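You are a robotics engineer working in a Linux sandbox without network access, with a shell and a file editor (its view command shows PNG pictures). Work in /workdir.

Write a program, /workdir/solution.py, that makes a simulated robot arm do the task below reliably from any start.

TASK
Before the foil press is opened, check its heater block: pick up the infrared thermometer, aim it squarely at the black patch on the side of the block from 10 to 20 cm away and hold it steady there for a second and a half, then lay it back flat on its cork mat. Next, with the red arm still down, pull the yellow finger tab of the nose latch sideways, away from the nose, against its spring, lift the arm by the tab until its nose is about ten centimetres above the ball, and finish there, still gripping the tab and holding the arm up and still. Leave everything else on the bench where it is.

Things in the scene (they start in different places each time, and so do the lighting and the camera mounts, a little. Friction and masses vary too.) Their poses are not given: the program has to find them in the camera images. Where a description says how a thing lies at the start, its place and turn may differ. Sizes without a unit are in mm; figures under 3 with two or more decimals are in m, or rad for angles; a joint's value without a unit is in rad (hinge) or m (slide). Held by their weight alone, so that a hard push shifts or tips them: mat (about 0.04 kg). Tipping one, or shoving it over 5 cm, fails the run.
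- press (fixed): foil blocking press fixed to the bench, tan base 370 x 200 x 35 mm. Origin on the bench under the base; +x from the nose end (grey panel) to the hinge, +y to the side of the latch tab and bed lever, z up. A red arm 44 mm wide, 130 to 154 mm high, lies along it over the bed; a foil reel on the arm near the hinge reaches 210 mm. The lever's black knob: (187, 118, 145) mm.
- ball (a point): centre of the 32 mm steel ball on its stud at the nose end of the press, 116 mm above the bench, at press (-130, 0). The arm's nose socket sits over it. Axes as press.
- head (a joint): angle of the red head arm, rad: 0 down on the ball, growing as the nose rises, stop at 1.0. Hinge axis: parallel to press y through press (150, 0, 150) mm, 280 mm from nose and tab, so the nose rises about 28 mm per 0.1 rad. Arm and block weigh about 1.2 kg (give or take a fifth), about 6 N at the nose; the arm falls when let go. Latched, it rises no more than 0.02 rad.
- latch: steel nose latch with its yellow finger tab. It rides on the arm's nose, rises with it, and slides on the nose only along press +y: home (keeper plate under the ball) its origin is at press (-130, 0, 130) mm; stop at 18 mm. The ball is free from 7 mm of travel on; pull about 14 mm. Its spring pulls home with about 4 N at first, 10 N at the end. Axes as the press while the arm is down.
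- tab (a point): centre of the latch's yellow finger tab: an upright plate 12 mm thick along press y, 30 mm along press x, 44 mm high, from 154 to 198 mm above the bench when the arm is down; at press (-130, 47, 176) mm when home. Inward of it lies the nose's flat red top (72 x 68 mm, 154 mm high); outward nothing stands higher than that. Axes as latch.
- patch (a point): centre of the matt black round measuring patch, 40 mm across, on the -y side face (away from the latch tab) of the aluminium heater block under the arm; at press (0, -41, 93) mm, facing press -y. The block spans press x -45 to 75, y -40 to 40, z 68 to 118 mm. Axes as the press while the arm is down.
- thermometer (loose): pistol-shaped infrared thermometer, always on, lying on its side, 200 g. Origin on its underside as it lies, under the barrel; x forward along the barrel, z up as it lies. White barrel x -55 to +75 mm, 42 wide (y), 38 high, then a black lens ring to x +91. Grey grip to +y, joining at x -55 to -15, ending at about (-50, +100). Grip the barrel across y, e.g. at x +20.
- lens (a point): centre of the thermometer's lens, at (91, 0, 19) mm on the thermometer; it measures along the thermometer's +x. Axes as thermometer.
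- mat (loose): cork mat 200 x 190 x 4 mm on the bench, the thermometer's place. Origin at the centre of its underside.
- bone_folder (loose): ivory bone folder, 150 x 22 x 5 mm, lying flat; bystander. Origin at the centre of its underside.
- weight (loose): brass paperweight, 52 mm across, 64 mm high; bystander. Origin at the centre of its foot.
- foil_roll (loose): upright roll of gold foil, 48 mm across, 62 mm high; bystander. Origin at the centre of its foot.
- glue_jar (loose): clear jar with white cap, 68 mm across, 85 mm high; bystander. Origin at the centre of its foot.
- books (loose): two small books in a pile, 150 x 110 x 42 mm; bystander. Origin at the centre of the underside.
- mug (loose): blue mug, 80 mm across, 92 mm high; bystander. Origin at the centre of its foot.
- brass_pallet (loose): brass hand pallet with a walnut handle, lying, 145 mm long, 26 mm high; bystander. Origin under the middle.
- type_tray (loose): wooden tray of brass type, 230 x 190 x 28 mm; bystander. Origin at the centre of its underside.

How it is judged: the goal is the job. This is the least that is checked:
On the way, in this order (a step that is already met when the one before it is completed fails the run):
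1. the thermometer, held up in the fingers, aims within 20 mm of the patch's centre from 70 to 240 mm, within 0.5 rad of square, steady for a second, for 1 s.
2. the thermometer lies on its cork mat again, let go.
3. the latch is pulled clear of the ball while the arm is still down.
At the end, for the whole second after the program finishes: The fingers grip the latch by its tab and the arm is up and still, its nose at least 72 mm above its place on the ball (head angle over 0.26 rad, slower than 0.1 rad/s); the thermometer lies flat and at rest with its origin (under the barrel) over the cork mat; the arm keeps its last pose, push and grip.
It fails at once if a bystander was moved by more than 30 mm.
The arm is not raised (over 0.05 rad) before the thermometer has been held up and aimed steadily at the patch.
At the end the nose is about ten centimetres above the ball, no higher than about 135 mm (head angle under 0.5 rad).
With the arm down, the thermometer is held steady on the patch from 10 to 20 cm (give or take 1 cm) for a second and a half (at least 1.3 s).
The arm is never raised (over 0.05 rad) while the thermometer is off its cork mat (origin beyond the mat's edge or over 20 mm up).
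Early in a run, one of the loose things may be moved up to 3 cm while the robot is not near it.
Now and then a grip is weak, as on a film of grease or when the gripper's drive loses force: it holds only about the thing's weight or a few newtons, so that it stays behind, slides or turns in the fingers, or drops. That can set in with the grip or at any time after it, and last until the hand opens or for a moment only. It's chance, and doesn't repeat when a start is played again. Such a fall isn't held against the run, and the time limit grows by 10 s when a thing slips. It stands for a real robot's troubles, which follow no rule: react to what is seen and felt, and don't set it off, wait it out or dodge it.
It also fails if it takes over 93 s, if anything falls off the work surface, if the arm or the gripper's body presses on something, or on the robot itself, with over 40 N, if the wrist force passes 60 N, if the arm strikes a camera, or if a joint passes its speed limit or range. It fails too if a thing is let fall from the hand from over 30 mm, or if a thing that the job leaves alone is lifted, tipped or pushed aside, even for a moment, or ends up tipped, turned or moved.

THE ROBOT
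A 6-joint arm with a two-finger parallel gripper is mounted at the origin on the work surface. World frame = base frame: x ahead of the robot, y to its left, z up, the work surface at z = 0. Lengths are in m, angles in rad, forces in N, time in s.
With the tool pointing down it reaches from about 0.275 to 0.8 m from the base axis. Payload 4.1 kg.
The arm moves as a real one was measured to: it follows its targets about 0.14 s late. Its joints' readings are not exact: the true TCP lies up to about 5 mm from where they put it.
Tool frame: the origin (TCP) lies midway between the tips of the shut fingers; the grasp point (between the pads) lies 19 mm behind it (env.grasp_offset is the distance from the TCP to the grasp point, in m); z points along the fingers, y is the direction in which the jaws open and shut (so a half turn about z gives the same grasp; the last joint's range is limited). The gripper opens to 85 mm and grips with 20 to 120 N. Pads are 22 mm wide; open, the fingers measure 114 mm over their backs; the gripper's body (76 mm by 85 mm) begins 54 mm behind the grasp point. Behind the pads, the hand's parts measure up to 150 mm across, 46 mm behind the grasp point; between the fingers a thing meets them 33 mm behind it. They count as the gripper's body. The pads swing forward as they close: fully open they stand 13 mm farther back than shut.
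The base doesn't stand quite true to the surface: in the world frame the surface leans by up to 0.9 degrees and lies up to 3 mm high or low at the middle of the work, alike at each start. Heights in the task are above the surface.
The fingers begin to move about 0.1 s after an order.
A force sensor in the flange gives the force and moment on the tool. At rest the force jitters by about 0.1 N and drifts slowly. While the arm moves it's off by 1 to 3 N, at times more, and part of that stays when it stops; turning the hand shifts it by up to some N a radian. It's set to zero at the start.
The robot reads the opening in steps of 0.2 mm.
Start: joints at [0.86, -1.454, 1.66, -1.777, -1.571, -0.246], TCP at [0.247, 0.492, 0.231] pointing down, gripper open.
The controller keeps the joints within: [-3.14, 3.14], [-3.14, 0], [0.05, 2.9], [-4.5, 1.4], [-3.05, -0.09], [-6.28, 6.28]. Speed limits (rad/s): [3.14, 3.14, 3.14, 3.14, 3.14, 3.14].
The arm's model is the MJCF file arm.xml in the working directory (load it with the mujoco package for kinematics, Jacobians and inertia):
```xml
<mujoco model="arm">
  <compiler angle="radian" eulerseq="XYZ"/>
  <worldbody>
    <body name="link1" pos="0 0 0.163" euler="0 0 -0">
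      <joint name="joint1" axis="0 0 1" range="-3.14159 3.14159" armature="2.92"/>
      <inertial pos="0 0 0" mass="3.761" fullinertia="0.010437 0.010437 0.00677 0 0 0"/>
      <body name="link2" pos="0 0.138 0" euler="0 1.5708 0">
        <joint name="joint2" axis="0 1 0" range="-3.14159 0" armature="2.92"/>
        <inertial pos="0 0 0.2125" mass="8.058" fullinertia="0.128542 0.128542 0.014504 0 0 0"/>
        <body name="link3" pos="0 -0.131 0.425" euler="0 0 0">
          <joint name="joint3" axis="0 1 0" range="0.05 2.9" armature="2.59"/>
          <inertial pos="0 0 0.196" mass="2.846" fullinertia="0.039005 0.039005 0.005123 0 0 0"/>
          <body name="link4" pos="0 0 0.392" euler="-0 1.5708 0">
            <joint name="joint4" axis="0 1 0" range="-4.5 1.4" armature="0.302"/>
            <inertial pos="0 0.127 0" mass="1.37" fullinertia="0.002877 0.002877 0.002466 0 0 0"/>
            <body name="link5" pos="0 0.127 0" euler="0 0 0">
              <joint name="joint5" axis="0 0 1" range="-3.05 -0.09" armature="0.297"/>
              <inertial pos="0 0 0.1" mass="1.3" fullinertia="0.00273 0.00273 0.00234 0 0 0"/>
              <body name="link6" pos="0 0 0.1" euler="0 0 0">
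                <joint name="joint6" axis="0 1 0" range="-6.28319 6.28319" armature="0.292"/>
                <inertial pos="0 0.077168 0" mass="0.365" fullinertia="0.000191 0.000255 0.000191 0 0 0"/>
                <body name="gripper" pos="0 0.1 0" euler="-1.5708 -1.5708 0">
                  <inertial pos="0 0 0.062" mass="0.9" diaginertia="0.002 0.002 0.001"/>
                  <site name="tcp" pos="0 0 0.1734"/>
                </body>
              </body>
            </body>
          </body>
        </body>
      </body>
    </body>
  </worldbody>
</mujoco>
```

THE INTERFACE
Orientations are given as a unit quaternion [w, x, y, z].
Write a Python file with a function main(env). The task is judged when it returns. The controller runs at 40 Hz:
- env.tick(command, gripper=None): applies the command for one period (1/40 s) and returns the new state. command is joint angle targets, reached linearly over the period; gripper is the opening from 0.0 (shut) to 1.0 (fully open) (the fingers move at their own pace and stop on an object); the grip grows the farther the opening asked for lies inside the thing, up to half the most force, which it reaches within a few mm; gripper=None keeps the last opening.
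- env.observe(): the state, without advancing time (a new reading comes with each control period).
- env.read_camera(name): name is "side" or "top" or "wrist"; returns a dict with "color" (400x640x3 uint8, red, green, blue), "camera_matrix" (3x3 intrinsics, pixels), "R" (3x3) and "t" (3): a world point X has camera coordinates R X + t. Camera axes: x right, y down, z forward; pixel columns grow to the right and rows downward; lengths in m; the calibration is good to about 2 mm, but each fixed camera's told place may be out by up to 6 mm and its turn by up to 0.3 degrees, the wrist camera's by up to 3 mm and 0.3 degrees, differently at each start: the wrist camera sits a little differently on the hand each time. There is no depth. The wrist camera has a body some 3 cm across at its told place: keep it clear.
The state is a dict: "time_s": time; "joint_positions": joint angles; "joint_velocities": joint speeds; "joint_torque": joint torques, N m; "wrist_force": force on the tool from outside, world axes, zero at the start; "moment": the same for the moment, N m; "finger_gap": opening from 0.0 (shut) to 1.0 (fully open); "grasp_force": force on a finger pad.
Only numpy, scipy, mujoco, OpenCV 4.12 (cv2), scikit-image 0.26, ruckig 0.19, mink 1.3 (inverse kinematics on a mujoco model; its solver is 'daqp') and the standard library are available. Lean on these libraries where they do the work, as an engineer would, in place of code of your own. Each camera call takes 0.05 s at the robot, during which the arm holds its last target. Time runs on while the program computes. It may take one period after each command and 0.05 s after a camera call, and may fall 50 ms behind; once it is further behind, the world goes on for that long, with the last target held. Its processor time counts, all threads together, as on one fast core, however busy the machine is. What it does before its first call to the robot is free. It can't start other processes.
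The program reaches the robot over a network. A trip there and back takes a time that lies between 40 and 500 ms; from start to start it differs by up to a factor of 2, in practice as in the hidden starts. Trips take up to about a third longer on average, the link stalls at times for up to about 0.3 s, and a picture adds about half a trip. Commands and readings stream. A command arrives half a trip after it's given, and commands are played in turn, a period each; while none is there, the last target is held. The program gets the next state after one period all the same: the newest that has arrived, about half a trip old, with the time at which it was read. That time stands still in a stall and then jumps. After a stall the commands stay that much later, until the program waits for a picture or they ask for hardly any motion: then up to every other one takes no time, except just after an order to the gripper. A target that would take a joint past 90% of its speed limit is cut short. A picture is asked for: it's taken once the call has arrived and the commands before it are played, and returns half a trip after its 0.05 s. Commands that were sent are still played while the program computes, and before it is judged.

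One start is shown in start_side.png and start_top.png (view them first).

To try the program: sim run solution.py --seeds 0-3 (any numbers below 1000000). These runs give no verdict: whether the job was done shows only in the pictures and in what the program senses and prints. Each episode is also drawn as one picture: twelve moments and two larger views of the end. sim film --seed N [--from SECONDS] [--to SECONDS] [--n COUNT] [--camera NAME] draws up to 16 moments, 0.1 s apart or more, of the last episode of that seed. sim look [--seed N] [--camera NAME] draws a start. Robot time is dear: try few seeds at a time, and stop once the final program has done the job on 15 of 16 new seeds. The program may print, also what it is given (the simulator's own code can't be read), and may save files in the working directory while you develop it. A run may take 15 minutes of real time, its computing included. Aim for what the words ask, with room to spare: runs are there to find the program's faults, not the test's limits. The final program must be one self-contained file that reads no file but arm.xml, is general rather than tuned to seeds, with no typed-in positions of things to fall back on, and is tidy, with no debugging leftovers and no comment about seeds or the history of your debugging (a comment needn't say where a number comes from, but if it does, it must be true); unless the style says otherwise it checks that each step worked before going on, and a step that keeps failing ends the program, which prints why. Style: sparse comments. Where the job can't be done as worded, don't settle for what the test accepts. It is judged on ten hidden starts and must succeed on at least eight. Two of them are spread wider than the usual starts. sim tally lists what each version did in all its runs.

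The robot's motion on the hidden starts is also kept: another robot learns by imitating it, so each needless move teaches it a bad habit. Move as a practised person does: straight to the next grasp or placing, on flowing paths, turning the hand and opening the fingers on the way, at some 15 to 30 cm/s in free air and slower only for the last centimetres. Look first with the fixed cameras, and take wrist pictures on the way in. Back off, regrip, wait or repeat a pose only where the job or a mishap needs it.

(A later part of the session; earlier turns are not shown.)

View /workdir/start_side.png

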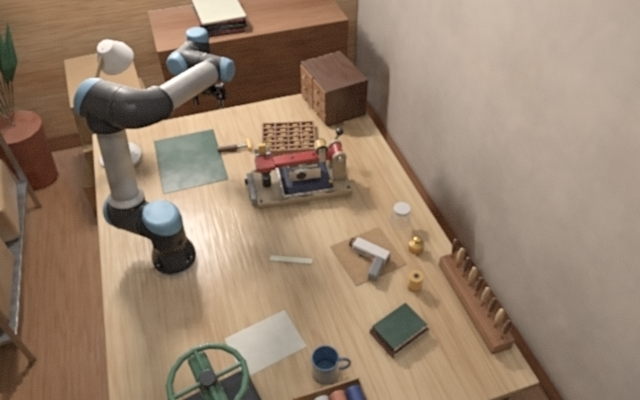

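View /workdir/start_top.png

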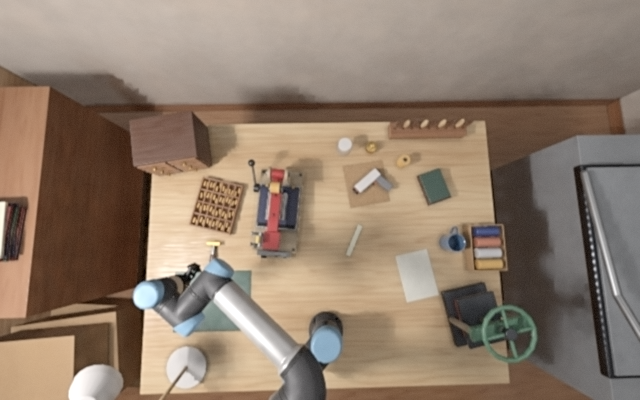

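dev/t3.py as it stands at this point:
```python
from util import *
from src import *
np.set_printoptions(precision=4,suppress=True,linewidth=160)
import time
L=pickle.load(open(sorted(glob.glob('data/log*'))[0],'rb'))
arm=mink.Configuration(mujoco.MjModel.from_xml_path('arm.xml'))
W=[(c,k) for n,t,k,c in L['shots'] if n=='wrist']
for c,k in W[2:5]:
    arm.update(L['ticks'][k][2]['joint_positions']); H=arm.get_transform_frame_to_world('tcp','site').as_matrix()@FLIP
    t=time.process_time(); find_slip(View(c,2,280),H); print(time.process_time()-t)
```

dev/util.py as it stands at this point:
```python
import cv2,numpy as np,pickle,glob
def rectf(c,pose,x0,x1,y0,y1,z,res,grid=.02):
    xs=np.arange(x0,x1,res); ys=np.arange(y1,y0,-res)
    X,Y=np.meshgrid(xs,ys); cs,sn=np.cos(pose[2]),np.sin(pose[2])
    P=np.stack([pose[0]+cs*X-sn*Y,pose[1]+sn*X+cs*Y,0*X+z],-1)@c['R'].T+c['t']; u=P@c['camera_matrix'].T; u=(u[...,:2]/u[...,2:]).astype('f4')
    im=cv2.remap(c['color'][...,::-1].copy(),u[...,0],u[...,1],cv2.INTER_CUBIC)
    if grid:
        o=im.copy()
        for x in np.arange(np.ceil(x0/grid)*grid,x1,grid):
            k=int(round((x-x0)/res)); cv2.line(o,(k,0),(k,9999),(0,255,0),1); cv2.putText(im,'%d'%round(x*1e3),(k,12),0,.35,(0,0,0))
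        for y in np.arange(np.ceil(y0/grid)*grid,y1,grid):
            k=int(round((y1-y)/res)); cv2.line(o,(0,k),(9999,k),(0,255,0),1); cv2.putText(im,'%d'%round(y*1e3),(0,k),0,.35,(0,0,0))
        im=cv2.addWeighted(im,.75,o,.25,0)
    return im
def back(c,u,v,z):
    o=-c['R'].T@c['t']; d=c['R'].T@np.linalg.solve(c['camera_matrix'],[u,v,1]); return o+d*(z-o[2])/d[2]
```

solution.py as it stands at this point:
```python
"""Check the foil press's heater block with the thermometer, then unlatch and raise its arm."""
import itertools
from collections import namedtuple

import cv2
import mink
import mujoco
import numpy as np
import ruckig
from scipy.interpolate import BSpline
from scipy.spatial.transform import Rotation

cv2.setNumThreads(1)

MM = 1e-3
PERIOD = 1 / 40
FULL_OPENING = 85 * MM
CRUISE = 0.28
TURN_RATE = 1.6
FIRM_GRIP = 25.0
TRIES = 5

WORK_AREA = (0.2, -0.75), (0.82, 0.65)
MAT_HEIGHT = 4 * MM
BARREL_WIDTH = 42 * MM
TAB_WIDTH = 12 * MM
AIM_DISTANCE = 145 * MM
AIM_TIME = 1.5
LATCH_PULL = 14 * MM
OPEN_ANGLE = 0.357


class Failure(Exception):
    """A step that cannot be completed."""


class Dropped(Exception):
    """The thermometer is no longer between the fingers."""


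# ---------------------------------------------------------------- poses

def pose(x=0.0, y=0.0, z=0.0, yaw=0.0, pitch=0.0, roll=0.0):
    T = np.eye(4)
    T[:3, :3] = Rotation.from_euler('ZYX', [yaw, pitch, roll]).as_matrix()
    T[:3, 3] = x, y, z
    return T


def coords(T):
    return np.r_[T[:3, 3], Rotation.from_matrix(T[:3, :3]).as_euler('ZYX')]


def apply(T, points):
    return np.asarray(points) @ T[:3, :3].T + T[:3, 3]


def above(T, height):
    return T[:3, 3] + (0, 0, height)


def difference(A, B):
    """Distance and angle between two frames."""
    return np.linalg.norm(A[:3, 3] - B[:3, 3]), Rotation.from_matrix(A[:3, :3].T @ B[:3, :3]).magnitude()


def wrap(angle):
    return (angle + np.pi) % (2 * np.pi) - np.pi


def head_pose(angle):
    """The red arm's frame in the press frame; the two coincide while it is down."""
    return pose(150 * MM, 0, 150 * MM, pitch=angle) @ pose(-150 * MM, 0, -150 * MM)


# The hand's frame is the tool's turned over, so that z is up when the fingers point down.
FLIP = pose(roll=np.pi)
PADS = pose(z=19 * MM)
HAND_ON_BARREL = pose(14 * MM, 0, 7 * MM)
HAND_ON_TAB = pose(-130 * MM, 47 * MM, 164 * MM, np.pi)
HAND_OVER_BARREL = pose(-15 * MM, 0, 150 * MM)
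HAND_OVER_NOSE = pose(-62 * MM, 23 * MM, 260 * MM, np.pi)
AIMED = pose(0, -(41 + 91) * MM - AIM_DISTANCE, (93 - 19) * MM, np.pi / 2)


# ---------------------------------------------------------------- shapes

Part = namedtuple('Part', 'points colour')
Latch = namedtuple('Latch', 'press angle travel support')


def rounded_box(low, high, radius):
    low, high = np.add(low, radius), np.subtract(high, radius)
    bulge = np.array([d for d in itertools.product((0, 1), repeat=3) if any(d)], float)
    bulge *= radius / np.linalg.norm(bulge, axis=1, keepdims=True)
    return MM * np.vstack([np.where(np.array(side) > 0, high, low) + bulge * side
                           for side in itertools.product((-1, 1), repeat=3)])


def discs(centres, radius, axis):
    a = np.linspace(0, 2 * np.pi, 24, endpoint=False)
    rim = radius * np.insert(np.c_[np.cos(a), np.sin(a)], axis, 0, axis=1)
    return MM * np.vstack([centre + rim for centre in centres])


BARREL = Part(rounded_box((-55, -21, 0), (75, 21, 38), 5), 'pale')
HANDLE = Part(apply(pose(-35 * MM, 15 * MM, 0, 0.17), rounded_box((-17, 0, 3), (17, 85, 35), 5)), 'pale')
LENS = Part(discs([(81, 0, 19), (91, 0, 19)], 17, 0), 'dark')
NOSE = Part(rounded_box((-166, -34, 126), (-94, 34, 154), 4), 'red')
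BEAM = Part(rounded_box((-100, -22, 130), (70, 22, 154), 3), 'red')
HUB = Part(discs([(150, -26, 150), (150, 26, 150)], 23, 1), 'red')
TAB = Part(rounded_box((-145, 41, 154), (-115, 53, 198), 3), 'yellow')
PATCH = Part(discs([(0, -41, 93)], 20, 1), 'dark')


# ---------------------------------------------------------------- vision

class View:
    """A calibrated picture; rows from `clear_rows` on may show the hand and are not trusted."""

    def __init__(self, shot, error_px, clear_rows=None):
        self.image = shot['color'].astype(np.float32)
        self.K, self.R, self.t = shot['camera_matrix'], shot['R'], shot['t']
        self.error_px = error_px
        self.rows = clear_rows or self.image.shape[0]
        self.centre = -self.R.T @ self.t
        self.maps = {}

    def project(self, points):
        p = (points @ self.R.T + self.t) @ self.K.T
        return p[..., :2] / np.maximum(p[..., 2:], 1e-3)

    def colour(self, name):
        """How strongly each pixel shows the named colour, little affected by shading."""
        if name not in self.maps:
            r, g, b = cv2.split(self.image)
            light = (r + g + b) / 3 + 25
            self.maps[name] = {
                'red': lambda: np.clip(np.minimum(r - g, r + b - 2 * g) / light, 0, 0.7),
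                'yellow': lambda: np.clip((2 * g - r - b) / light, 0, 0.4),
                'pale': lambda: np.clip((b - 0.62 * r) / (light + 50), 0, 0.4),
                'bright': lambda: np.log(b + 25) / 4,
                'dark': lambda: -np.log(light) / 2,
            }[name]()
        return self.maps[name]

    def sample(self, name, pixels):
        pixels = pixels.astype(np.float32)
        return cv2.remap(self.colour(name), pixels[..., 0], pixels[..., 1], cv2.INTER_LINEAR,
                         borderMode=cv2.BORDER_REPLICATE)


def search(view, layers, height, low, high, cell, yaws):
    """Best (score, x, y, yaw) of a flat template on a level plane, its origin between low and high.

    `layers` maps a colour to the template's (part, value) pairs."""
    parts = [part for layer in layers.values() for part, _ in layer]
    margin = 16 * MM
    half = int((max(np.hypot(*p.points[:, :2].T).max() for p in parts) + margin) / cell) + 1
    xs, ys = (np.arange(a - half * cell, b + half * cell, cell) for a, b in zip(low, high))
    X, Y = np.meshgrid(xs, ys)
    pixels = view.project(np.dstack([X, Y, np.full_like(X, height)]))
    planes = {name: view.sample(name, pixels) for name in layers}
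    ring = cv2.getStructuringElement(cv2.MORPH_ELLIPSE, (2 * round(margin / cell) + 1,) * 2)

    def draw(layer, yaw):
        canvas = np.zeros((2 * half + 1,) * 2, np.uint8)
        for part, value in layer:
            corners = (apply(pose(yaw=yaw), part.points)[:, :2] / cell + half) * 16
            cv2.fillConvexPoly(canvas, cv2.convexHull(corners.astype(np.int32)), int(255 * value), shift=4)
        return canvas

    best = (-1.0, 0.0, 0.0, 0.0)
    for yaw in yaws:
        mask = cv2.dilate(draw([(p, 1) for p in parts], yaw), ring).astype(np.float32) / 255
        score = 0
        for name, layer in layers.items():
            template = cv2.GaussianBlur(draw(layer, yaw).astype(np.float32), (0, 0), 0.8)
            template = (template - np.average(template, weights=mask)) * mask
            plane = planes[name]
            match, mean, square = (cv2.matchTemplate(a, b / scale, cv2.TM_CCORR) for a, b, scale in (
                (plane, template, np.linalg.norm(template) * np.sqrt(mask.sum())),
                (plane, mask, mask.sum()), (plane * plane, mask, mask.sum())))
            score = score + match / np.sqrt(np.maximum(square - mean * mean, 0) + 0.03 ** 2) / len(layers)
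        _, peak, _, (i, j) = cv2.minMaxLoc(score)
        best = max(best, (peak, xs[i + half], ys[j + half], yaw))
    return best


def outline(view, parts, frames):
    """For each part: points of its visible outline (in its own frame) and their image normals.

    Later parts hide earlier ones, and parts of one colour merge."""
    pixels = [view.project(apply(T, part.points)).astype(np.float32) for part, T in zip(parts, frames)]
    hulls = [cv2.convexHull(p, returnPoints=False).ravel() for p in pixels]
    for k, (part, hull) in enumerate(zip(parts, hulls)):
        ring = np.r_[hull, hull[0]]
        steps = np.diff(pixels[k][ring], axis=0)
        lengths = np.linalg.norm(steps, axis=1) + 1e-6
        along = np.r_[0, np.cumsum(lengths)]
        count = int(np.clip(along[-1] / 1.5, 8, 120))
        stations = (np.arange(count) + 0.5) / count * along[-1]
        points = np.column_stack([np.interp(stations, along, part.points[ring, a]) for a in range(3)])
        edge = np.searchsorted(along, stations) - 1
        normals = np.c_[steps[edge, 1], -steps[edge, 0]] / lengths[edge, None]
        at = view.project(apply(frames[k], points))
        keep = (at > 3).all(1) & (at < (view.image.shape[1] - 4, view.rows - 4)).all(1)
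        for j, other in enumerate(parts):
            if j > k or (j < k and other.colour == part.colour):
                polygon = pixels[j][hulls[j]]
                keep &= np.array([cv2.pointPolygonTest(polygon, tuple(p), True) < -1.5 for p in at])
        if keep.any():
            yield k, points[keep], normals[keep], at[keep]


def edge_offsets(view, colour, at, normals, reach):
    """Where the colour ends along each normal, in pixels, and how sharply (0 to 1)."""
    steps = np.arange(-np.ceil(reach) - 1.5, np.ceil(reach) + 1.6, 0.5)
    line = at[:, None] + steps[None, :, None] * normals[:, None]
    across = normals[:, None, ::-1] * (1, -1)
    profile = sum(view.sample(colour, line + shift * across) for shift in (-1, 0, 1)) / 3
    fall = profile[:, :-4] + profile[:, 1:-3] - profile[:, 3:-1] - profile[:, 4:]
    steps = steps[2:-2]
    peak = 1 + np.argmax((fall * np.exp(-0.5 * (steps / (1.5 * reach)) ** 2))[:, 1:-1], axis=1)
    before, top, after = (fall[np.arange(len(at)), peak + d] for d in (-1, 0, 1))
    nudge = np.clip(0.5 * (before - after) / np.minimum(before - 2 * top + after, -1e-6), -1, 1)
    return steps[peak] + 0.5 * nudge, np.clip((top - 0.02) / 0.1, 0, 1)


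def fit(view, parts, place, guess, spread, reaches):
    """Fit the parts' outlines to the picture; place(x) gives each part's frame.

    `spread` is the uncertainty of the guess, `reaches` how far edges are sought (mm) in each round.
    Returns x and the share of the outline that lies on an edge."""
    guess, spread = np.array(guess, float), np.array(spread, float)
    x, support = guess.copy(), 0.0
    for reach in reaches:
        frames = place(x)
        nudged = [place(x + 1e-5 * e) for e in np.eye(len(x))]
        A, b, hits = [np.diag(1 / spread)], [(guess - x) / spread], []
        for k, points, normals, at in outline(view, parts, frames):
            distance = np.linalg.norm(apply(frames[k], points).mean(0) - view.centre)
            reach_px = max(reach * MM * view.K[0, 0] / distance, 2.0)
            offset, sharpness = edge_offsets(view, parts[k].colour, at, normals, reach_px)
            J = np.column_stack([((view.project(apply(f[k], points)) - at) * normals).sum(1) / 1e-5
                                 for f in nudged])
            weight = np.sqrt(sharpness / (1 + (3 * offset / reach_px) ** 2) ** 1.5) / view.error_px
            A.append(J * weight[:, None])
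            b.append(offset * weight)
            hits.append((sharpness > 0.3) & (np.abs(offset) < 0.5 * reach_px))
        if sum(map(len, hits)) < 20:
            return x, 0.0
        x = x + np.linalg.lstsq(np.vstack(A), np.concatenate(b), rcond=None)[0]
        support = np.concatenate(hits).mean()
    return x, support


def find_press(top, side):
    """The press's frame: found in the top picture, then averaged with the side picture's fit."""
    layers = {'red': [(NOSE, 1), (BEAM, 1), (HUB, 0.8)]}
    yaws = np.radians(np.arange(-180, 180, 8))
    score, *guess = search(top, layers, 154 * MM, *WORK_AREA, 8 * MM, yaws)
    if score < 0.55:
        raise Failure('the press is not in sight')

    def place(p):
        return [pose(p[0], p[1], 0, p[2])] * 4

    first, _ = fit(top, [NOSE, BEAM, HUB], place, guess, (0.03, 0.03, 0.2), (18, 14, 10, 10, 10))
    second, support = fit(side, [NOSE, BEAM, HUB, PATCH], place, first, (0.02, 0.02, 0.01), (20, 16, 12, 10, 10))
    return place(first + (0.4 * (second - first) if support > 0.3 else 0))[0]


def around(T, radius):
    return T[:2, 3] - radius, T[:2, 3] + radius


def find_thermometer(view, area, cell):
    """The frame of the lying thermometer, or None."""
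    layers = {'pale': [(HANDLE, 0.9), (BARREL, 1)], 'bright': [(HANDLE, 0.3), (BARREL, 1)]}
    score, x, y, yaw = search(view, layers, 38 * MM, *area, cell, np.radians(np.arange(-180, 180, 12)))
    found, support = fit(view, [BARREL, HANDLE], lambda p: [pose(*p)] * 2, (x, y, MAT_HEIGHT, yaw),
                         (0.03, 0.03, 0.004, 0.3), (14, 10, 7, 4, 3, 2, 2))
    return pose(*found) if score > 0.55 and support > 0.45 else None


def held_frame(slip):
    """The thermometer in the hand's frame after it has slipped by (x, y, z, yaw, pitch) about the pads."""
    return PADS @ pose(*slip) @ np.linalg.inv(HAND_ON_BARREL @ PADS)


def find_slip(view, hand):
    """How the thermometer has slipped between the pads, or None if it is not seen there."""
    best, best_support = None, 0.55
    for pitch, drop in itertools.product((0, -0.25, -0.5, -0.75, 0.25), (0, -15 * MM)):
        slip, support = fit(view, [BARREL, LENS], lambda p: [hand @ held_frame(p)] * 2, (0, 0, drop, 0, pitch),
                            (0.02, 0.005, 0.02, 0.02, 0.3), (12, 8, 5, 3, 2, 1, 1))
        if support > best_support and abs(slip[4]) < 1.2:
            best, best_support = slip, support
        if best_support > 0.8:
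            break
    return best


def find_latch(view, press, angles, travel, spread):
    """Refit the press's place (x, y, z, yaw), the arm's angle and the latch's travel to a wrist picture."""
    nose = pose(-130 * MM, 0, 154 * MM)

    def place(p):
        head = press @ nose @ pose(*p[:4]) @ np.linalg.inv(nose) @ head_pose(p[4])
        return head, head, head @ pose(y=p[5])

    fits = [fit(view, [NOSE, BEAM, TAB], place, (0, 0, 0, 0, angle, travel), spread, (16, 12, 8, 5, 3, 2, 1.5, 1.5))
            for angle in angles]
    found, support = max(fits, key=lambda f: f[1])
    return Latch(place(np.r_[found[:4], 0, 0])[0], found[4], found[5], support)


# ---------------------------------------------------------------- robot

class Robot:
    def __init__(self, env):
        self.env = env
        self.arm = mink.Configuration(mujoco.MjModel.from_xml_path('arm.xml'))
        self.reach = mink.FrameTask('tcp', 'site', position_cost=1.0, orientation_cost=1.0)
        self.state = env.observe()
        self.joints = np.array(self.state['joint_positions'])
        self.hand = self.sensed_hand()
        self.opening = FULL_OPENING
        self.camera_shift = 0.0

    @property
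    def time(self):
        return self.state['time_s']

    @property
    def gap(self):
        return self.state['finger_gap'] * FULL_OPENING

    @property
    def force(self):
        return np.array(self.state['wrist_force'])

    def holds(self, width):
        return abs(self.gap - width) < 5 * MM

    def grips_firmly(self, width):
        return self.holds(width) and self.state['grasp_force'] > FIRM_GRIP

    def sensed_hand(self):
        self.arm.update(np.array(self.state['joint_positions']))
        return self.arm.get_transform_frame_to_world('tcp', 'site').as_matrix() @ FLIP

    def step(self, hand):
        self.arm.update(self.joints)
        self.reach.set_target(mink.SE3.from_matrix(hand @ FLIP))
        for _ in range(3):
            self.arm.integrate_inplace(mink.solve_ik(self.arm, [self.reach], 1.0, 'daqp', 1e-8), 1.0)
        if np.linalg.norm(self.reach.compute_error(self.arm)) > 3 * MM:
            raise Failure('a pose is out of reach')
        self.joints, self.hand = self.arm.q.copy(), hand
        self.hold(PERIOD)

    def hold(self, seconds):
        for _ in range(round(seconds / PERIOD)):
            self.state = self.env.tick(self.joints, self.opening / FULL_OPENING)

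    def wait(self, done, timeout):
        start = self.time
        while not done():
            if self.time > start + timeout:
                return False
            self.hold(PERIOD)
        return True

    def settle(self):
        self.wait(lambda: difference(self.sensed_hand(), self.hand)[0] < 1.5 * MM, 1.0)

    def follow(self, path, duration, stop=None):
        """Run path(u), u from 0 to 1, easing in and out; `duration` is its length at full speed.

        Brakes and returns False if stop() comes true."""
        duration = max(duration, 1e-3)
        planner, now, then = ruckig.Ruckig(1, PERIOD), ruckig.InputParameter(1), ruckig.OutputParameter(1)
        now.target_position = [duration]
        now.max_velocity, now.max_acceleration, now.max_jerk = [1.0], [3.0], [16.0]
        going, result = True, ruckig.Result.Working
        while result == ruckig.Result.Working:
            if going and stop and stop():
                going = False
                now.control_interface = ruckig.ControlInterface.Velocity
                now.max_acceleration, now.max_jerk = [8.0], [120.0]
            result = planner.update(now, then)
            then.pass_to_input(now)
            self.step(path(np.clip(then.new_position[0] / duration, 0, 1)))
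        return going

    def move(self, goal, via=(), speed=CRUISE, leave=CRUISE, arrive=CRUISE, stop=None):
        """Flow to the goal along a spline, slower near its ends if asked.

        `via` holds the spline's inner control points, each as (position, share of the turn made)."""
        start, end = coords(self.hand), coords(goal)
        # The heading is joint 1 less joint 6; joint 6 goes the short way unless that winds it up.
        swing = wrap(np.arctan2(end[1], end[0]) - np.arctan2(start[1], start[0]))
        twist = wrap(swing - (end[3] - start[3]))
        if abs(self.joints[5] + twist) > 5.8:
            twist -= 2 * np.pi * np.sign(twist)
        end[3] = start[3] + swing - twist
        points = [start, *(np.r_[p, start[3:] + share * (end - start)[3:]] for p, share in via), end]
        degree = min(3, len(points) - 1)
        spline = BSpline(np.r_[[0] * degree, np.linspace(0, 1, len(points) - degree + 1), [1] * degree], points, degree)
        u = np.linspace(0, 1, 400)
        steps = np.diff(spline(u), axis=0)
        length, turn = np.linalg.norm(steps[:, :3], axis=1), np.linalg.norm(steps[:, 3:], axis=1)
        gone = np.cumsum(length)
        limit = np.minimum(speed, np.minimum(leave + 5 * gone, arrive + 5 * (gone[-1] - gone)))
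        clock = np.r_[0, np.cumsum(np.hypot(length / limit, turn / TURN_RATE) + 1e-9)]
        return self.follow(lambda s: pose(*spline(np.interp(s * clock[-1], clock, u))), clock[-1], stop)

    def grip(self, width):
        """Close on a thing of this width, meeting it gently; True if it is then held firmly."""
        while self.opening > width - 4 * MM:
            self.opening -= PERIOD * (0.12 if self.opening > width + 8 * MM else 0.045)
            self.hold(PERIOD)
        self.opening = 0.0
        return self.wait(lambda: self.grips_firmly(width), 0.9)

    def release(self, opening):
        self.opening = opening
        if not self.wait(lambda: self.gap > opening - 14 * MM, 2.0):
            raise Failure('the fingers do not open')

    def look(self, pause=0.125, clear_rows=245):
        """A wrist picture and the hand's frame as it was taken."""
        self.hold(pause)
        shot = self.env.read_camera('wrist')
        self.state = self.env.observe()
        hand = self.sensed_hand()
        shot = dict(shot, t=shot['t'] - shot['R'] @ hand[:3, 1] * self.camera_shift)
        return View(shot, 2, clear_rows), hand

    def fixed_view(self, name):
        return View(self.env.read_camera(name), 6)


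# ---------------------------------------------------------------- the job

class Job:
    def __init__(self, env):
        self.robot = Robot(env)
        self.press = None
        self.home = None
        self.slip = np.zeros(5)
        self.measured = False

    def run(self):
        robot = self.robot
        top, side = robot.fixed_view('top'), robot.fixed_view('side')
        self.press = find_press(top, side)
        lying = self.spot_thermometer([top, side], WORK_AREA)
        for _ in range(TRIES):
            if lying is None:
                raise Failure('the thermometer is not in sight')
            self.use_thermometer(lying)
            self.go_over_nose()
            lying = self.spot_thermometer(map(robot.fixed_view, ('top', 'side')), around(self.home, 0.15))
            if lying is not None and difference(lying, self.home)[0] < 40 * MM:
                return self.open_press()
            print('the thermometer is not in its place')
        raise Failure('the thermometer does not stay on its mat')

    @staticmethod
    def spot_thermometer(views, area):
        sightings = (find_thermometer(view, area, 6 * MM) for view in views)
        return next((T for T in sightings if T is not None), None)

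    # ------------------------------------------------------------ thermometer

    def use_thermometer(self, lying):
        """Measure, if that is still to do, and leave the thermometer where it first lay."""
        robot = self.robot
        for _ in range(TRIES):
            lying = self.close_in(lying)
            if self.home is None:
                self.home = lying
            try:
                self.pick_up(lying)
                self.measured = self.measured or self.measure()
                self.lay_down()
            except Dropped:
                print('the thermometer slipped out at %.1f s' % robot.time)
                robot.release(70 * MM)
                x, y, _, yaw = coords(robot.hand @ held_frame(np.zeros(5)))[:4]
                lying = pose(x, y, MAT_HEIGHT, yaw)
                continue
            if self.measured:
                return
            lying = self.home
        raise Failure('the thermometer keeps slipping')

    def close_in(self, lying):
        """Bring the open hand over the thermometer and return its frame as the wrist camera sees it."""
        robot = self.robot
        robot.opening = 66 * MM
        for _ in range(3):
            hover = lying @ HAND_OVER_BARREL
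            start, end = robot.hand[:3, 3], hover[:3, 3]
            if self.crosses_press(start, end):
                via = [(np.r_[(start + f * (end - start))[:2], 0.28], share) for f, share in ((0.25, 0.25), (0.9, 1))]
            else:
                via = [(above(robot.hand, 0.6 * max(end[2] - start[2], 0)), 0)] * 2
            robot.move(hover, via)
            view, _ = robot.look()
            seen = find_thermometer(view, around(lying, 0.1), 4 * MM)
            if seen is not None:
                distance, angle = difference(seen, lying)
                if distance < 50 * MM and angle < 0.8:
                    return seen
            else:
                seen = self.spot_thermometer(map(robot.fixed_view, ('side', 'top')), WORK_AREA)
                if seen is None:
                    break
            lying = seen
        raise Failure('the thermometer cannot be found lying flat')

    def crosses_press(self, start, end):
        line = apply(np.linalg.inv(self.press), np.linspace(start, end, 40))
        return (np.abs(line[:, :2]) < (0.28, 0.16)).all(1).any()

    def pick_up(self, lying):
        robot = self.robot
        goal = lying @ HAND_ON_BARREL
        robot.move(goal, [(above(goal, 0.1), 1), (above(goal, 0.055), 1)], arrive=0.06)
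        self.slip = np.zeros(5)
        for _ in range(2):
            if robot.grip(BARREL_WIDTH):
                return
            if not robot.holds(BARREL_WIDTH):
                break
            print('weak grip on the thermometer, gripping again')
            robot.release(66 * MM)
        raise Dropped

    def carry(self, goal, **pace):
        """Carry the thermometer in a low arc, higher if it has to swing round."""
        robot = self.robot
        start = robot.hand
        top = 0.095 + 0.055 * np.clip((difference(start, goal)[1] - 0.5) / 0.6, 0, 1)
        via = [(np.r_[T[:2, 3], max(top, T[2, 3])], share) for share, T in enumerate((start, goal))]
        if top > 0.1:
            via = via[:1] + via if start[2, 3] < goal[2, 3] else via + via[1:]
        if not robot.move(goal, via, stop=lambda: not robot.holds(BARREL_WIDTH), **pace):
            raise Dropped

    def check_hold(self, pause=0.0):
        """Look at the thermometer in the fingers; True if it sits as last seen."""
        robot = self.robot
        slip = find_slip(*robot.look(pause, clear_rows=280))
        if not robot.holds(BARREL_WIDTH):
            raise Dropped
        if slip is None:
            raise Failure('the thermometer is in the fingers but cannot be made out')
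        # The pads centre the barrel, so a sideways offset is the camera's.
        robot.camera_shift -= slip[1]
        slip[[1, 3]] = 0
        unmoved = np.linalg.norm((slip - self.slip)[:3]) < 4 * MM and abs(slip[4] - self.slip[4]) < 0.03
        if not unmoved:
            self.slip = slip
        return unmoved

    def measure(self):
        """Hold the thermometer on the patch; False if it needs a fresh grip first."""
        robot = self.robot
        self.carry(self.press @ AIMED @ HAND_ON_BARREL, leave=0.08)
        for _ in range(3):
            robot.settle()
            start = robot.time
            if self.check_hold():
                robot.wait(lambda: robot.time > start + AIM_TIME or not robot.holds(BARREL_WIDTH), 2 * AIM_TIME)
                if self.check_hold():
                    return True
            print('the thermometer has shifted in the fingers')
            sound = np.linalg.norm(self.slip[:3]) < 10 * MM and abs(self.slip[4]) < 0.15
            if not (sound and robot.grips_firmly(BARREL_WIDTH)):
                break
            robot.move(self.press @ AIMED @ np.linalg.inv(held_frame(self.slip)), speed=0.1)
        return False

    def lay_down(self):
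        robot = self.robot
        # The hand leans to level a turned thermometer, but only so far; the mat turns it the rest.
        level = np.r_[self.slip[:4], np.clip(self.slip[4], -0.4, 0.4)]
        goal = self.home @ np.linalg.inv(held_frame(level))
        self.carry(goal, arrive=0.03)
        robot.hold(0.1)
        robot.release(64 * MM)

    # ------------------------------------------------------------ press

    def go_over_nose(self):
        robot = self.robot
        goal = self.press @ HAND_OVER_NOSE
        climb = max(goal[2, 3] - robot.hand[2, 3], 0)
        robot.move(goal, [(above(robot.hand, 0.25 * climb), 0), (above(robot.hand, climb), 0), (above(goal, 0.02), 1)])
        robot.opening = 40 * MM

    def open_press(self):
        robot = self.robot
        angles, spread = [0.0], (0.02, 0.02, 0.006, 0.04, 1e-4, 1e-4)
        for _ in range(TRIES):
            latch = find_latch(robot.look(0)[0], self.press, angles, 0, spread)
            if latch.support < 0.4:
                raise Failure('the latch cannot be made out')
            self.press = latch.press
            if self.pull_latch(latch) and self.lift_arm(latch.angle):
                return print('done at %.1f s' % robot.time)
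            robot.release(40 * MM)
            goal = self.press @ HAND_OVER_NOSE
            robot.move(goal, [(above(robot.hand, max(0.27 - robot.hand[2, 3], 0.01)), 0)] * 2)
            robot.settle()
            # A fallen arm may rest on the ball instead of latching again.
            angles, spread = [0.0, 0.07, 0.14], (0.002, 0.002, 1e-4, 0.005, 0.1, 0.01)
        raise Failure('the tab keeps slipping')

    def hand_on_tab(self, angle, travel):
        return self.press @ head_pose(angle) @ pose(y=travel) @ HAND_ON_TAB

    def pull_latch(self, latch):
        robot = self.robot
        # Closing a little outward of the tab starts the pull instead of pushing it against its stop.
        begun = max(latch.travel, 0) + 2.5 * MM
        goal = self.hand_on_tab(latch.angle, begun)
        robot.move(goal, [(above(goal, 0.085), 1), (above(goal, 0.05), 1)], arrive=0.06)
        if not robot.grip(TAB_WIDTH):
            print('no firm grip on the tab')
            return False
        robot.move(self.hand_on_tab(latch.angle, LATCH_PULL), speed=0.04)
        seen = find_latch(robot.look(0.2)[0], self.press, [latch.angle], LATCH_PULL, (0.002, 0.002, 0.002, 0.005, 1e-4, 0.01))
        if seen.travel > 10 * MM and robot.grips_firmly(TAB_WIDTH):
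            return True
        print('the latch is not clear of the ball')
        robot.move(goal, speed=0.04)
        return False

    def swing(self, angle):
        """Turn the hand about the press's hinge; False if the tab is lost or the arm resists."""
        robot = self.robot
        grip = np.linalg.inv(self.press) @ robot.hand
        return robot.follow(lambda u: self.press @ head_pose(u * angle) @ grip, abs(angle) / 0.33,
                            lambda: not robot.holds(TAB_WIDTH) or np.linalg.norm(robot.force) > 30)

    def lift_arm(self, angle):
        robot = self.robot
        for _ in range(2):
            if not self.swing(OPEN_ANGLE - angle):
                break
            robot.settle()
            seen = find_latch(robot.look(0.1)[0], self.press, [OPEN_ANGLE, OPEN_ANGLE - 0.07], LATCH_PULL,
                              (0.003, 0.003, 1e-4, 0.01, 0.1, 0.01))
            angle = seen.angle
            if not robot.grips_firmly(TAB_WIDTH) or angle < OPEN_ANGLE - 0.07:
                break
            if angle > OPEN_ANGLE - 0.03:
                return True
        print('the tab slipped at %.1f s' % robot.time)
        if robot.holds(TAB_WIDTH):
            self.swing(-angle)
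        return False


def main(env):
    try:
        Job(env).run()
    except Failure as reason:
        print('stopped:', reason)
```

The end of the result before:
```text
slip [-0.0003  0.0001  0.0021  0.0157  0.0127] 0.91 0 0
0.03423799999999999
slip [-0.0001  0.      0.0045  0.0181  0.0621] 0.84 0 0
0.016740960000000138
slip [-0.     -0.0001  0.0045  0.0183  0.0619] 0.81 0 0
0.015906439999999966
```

```bash
cd /workdir; cat >> dev/t3.py <<'E'
def overlay(v,parts,frames,box,scale=3,name=None,reach=3):
    src=v.image.astype('u1')[...,::-1] if name is None else cv2.cvtColor(np.clip(v.colour(name)*560,0,255).astype('u1'),cv2.COLOR_GRAY2BGR)
    im=cv2.resize(src,None,fx=scale,fy=scale,interpolation=cv2.INTER_CUBIC)
    for k,p,n,at in outline(v,parts,frames):
        o,s=edge_offsets(v,parts[k].colour,at,n,reach)
        for a,b in zip(at,at+n*o[:,None]):
            cv2.circle(im,tuple(((a+.5)*scale-.5).round().astype(int)),1,(0,255,0),-1); cv2.circle(im,tuple(((b+.5)*scale-.5).round().astype(int)),1,(255,0,255),-1)
    x,y,w,h=[b*scale for b in box]; return im[y:y+h,x:x+w]
r=[]
for c,k in W[2:4]:
    arm.update(L['ticks'][k][2]['joint_positions']); H=arm.get_transform_frame_to_world('tcp','site').as_matrix()@FLIP
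    v=View(c,2,280); s=find_slip(v,H); r.append(overlay(v,[BARREL,LENS],[H@held_frame(s)]*2,(190,60,170,240),5))
    for row in(150,200,250): print(row,c['color'][row,203:222,2],c['color'][row,334:346,2])
cv2.imwrite('dev/a.png',np.hstack(r))
E
python dev/t3.py
```

View /workdir/dev/a.png

```text
slip [-0.0003  0.0001  0.0021  0.0157  0.0127] 0.91 0 0
0.04263803899999985
slip [-0.0001  0.      0.0045  0.0181  0.0621] 0.84 0 0
0.018517210000000173
slip [-0.     -0.0001  0.0045  0.0183  0.0619] 0.81 0 0
0.01709548999999999
slip [-0.0003  0.0001  0.0021  0.0157  0.0127] 0.91 0 0
150 [ 94  95 111 121 138 145 151 155 162 166 175 179 187 191 189 190 191 192 192] [200 198 191 179 177 150 103  90  93  90  96  91]
200 [ 59  53  45  48  40  32  96 122 125 124 127 134 144 151 162 163 170 174 176] [193 188 181 175 178 147 105  96  96  90  93  90]
250 [ 43  43  36  40  35  28  31  21  24  14   0  92 146 136 130 133 137 146 154] [180 193 184 174 175 132  78  73  82  80  83  84]
slip [-0.0001  0.      0.0045  0.0181  0.0621] 0.84 0 0
150 [111 113  91 102 109 109 122 129 134 140 149 158 162 165 167 169 169 172 171] [174 173 165 155 155 142 123 123 128 125 120 119]
200 [ 57  54  52  48  47  47  77  92  88  92  99 106 115 126 136 140 146 152 154] [169 165 160 151 150 137 127 113 103 118 120 118]
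250 [ 62  61  63  64  65  62  53  50  51  49  47  65 104 109 106 109 113 124 134] [159 170 161 149 146 130 129 129 126 124 126 127]
```

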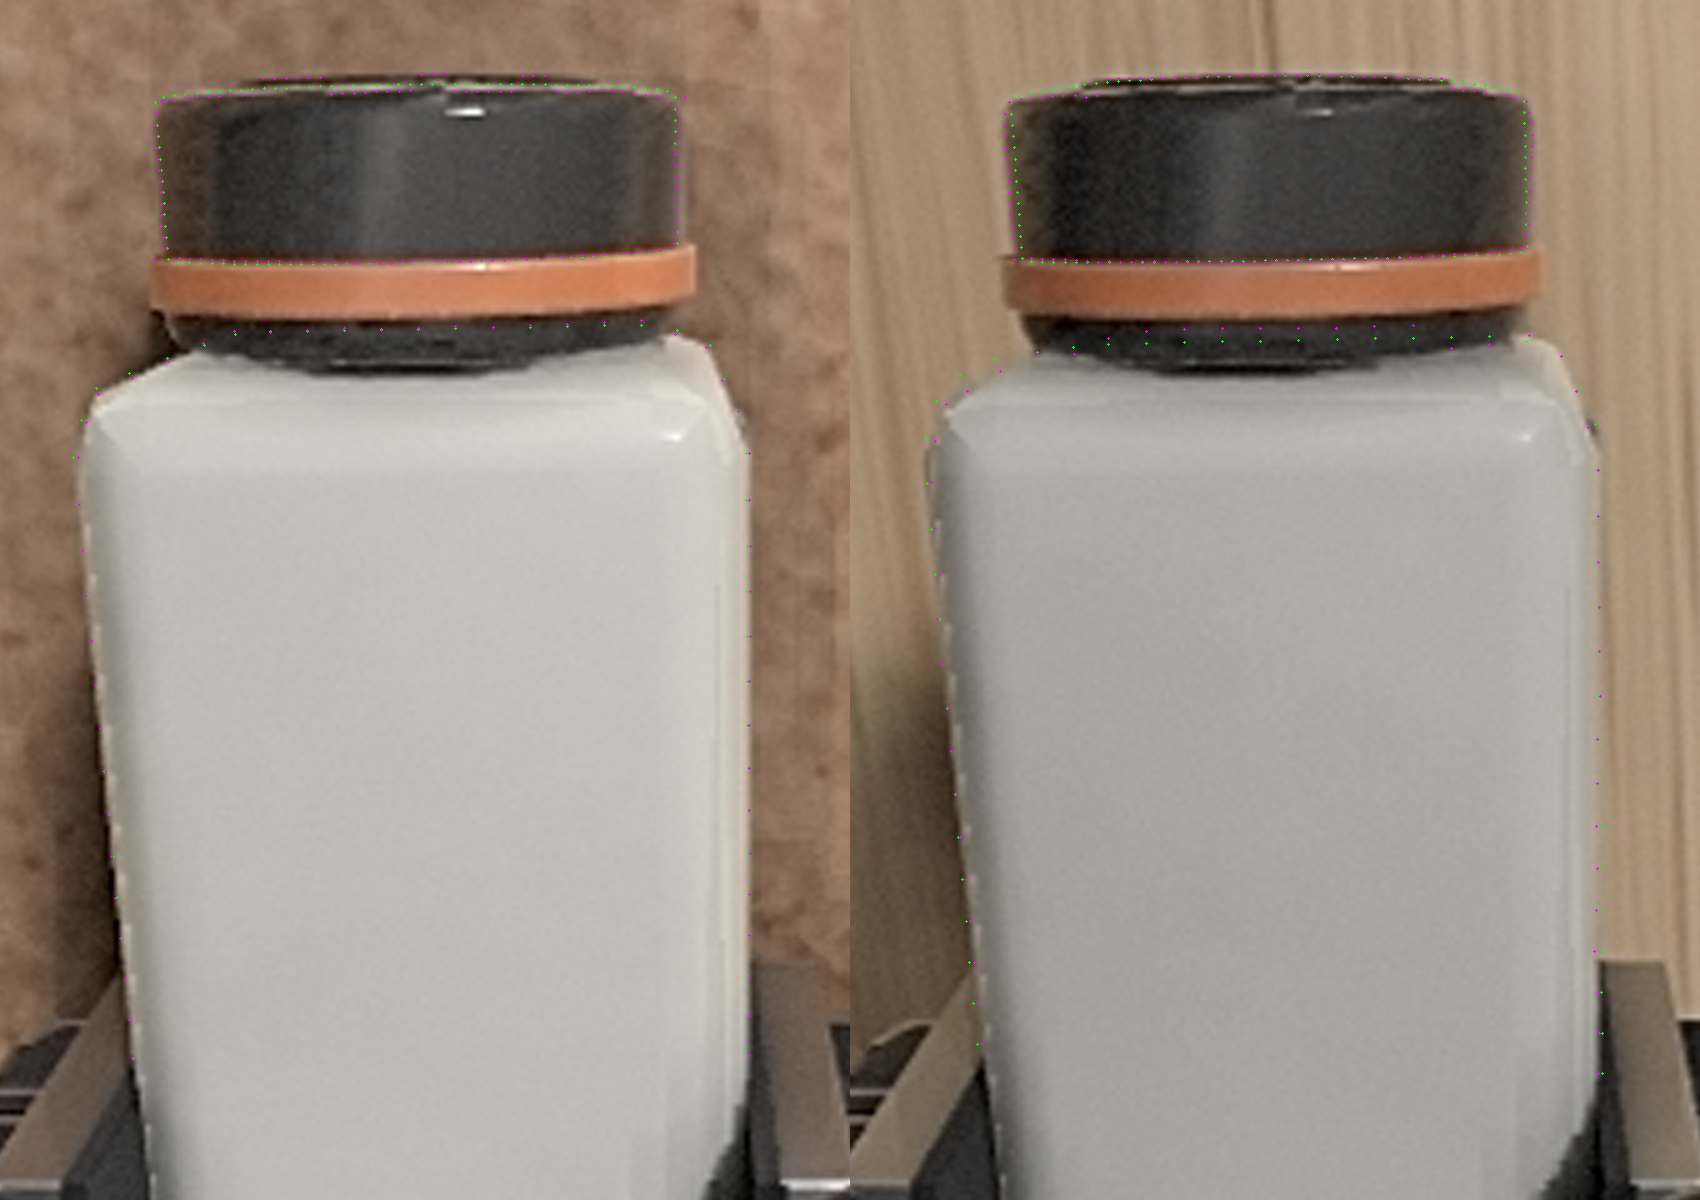

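```bash
cd /workdir; python - <<'E'
s=open('dev/src.py').read()
s=s.replace("LENS = Part(discs([(81, 0, 19), (91, 0, 19)], 17, 0), 'dark')\n","""COLLAR = Part(discs([(73, 0, 19), (80, 0, 19)], 19, 0), None)
BAND = Part(discs([(77.5, 0, 19), (81, 0, 19)], 17.7, 0), 'orange')
LENS = Part(discs([(81, 0, 19), (91, 0, 19)], 17, 0), 'dark')
""")
s=s.replace("                'pale': lambda","                'orange': lambda: (r - b) / 300,\n                'pale': lambda")
s=s.replace("        ring = np.r_[hull, hull[0]]\n","        if part.colour is None:\n            continue\n        ring = np.r_[hull, hull[0]]\n")
s=s.replace("and parts of one colour merge.","parts of one colour merge, and one without a colour only hides.")
s=s.replace("fit(view, [BARREL, LENS], lambda p: [hand @ held_frame(p)] * 2","fit(view, [BARREL, COLLAR, BAND, LENS], lambda p: [hand @ held_frame(p)] * 4")
open('dev/src.py','w').write(s)
E
cat > dev/t4.py <<'E'
from util import *
from src import *
np.set_printoptions(precision=4,suppress=True,linewidth=160)
L=pickle.load(open(sorted(glob.glob('data/log*'))[0],'rb'))
arm=mink.Configuration(mujoco.MjModel.from_xml_path('arm.xml'))
W=[(c,k) for n,t,k,c in L['shots'] if n=='wrist']
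for c,k in W[2:5]:
    arm.update(L['ticks'][k][2]['joint_positions']); H=arm.get_transform_frame_to_world('tcp','site').as_matrix()@FLIP
    v=View(c,2,280); find_slip(v,H)
    for parts in([BAND,LENS],[BARREL,COLLAR]):
      for sp in(.3,1e-4):
        print('  ',len(parts[0].points),*fit(v,parts,lambda p:[H@held_frame(p)]*2,np.zeros(5),(0.02, 0.005, 0.02, 0.02, sp),(5,3,2,1,1,1)))
    s=np.array([0,0,.0015,.003,0]); parts=[BARREL,COLLAR,BAND,LENS]
    for k,p,n,at in outline(v,parts,[H@held_frame(s)]*4):
        o,sh=edge_offsets(v,parts[k].colour,at,n,4)
        for nm,m in(('L',n[:,0]<-.8),('R',n[:,0]>.8),('F',n[:,1]<-.8),('B',n[:,1]>.8)):
            if m.any(): print('     ',k,nm,o[m][::max(1,m.sum()//10)].round(1))
E
python dev/t4.py
```

```text
slip [-0.0002  0.0001  0.0027  0.0161  0.0262] 0.87 0 0
   48 [-0.0002  0.0009  0.0007  0.0093  0.016 ] 0.8440860215053764
   48 [-0.0001  0.001  -0.0009  0.008   0.    ] 0.8817204301075269
   56 [-0.0007  0.0003  0.0025  0.009   0.0145] 1.0
   56 [-0.0012  0.0003  0.002   0.0078  0.    ] 0.9714285714285714
      0 L [1.3 1.5 1.6 1.7 1.6 1.7 1.9 2.1 2.2 2.3 2.3 2.3 2.3 2.2 2.2 0.7 0.4]
      0 R [-1.9 -2.  -1.7 -1.7 -1.5 -1.5 -1.5 -1.4 -1.3 -1.1 -1.2 -1.1 -1.  -0.8 -0.8 -2.9 -1.5]
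      0 F [-1.1]
      2 L [3.3 3.9 4.  3.9 4.4]
      2 R [-1.1 -1.3 -1.7 -1.6 -1.8]
      2 F [-1.8]
      2 B [-2.8 -1.4 -1.4 -1.2 -1.1 -0.9 -0.9 -0.6 -0.5 -0.5 -0.3]
      3 L [3.4 3.4 3.6 3.7 3.4 3.3 3.3 3.4 3.4 3.6 3.6 3.5 3.2 2.  3.9]
      3 R [-1.3 -3.  -2.4 -2.6 -3.  -3.1 -3.  -3.1 -3.1 -3.  -3.1 -3.  -3.1 -3.4]
      3 F [-2.2 -2.   1.2  1.2 -2.  -1.7  1.7 -1.7  1.6 -1.5 -1.4 -3.3]
      3 B [-0.9 -0.4 -0.4 -0.2  0.1  0.2  0.1  0.4  0.4  0.4  0.7  1. ]
slip [0.     0.0002 0.0026 0.014  0.0106] 0.88 0 0
   48 [-0.0001  0.0003  0.0048  0.0115  0.029 ] 0.8602150537634409
   48 [0.0002 0.0004 0.0028 0.0095 0.    ] 0.8548387096774194
   56 [-0.0015  0.0004  0.0019  0.0073  0.0098] 0.9705882352941176
   56 [-0.0014  0.0005  0.0016  0.0056  0.    ] 1.0
      0 L [ 1.4  1.1  1.5  1.7  1.7  1.7  1.9  2.1  2.3  2.4  2.6  3.5  0.6  1.4  1.5 -0.1 -2.3]
      0 R [-2.2 -2.2 -2.2 -1.9 -1.8 -1.3 -2.  -1.9 -1.9 -1.8 -1.7 -2.  -1.2 -0.9 -0.8 -3.1 -3.5]
      0 F [-2.6]
      2 L [-2.  -1.2 -1.5  1.2  4.5]
      2 R [-1.5 -2.  -2.  -2.  -2. ]
      2 F [-2.2]
      2 B [-2.9 -1.4 -1.2 -0.9 -0.9 -0.6 -0.6 -0.3 -0.4 -0.1  0.5]
      3 L [ 3.4  3.5  3.7  3.9  3.8  3.7  3.7  3.7  3.9  4.   3.9  3.9 -0.3  2.4 -0.8]
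      3 R [-3.3 -2.9 -2.3 -2.2 -2.1 -2.1 -2.2 -2.3 -2.3 -2.3 -2.9 -2.8 -3.  -3.2]
      3 F [-2.2 -2.2  0.9  0.7  1.2  1.2  1.2  1.2  1.   0.9 -1.4 -3. ]
      3 B [-1.2 -0.1 -0.   0.2  0.4  0.4  0.6  0.7  0.5  0.7  0.9  1.1]
slip [0.     0.0001 0.0026 0.014  0.0139] 0.88 0 0
   48 [-0.      0.0003  0.0046  0.011   0.0289] 0.8602150537634409
   48 [0.0002 0.0004 0.0027 0.009  0.    ] 0.8548387096774194
   56 [-0.0014  0.0004  0.0019  0.0077  0.0088] 0.9411764705882353
   56 [-0.0014  0.0004  0.0015  0.0056  0.    ] 1.0
      0 L [ 1.3  1.   1.3  1.6  1.5  1.6  1.8  2.   2.1  2.1  2.4  2.1  0.3  1.2  1.3 -0.2 -2.2]
      0 R [-2.2 -2.  -2.2 -1.7 -1.7 -1.2 -1.2 -1.9 -1.7 -1.6 -1.7 -1.9 -1.1 -0.8 -0.7 -3.  -3.3]
      0 F [-2.7]
      2 L [-1.   0.6  0.2 -1.3  4.4]
      2 R [-1.3 -1.7 -2.  -2.3 -2.5]
      2 F [-1.9]
      2 B [-3.  -1.4 -1.3 -1.1 -1.  -0.8 -0.7 -0.4 -0.6 -0.3  0.3]
      3 L [ 3.3  3.4  3.6  3.7  3.7  3.5  3.4  3.4  3.7  3.8  3.7  3.7  3.4  2.1 -1.2]
      3 R [-3.3 -2.7 -2.2 -2.  -1.9 -2.  -2.1 -2.3 -2.2 -2.4 -2.8 -2.6 -2.6 -3.3]
      3 F [-2.1 -1.8  1.1  0.9  1.3  1.4  1.4  1.4  1.2  1.1 -1.1 -2.9]
      3 B [-1.4 -0.3 -0.2  0.   0.2  0.2  0.4  0.5  0.4  0.5  0.8  1. ]
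```

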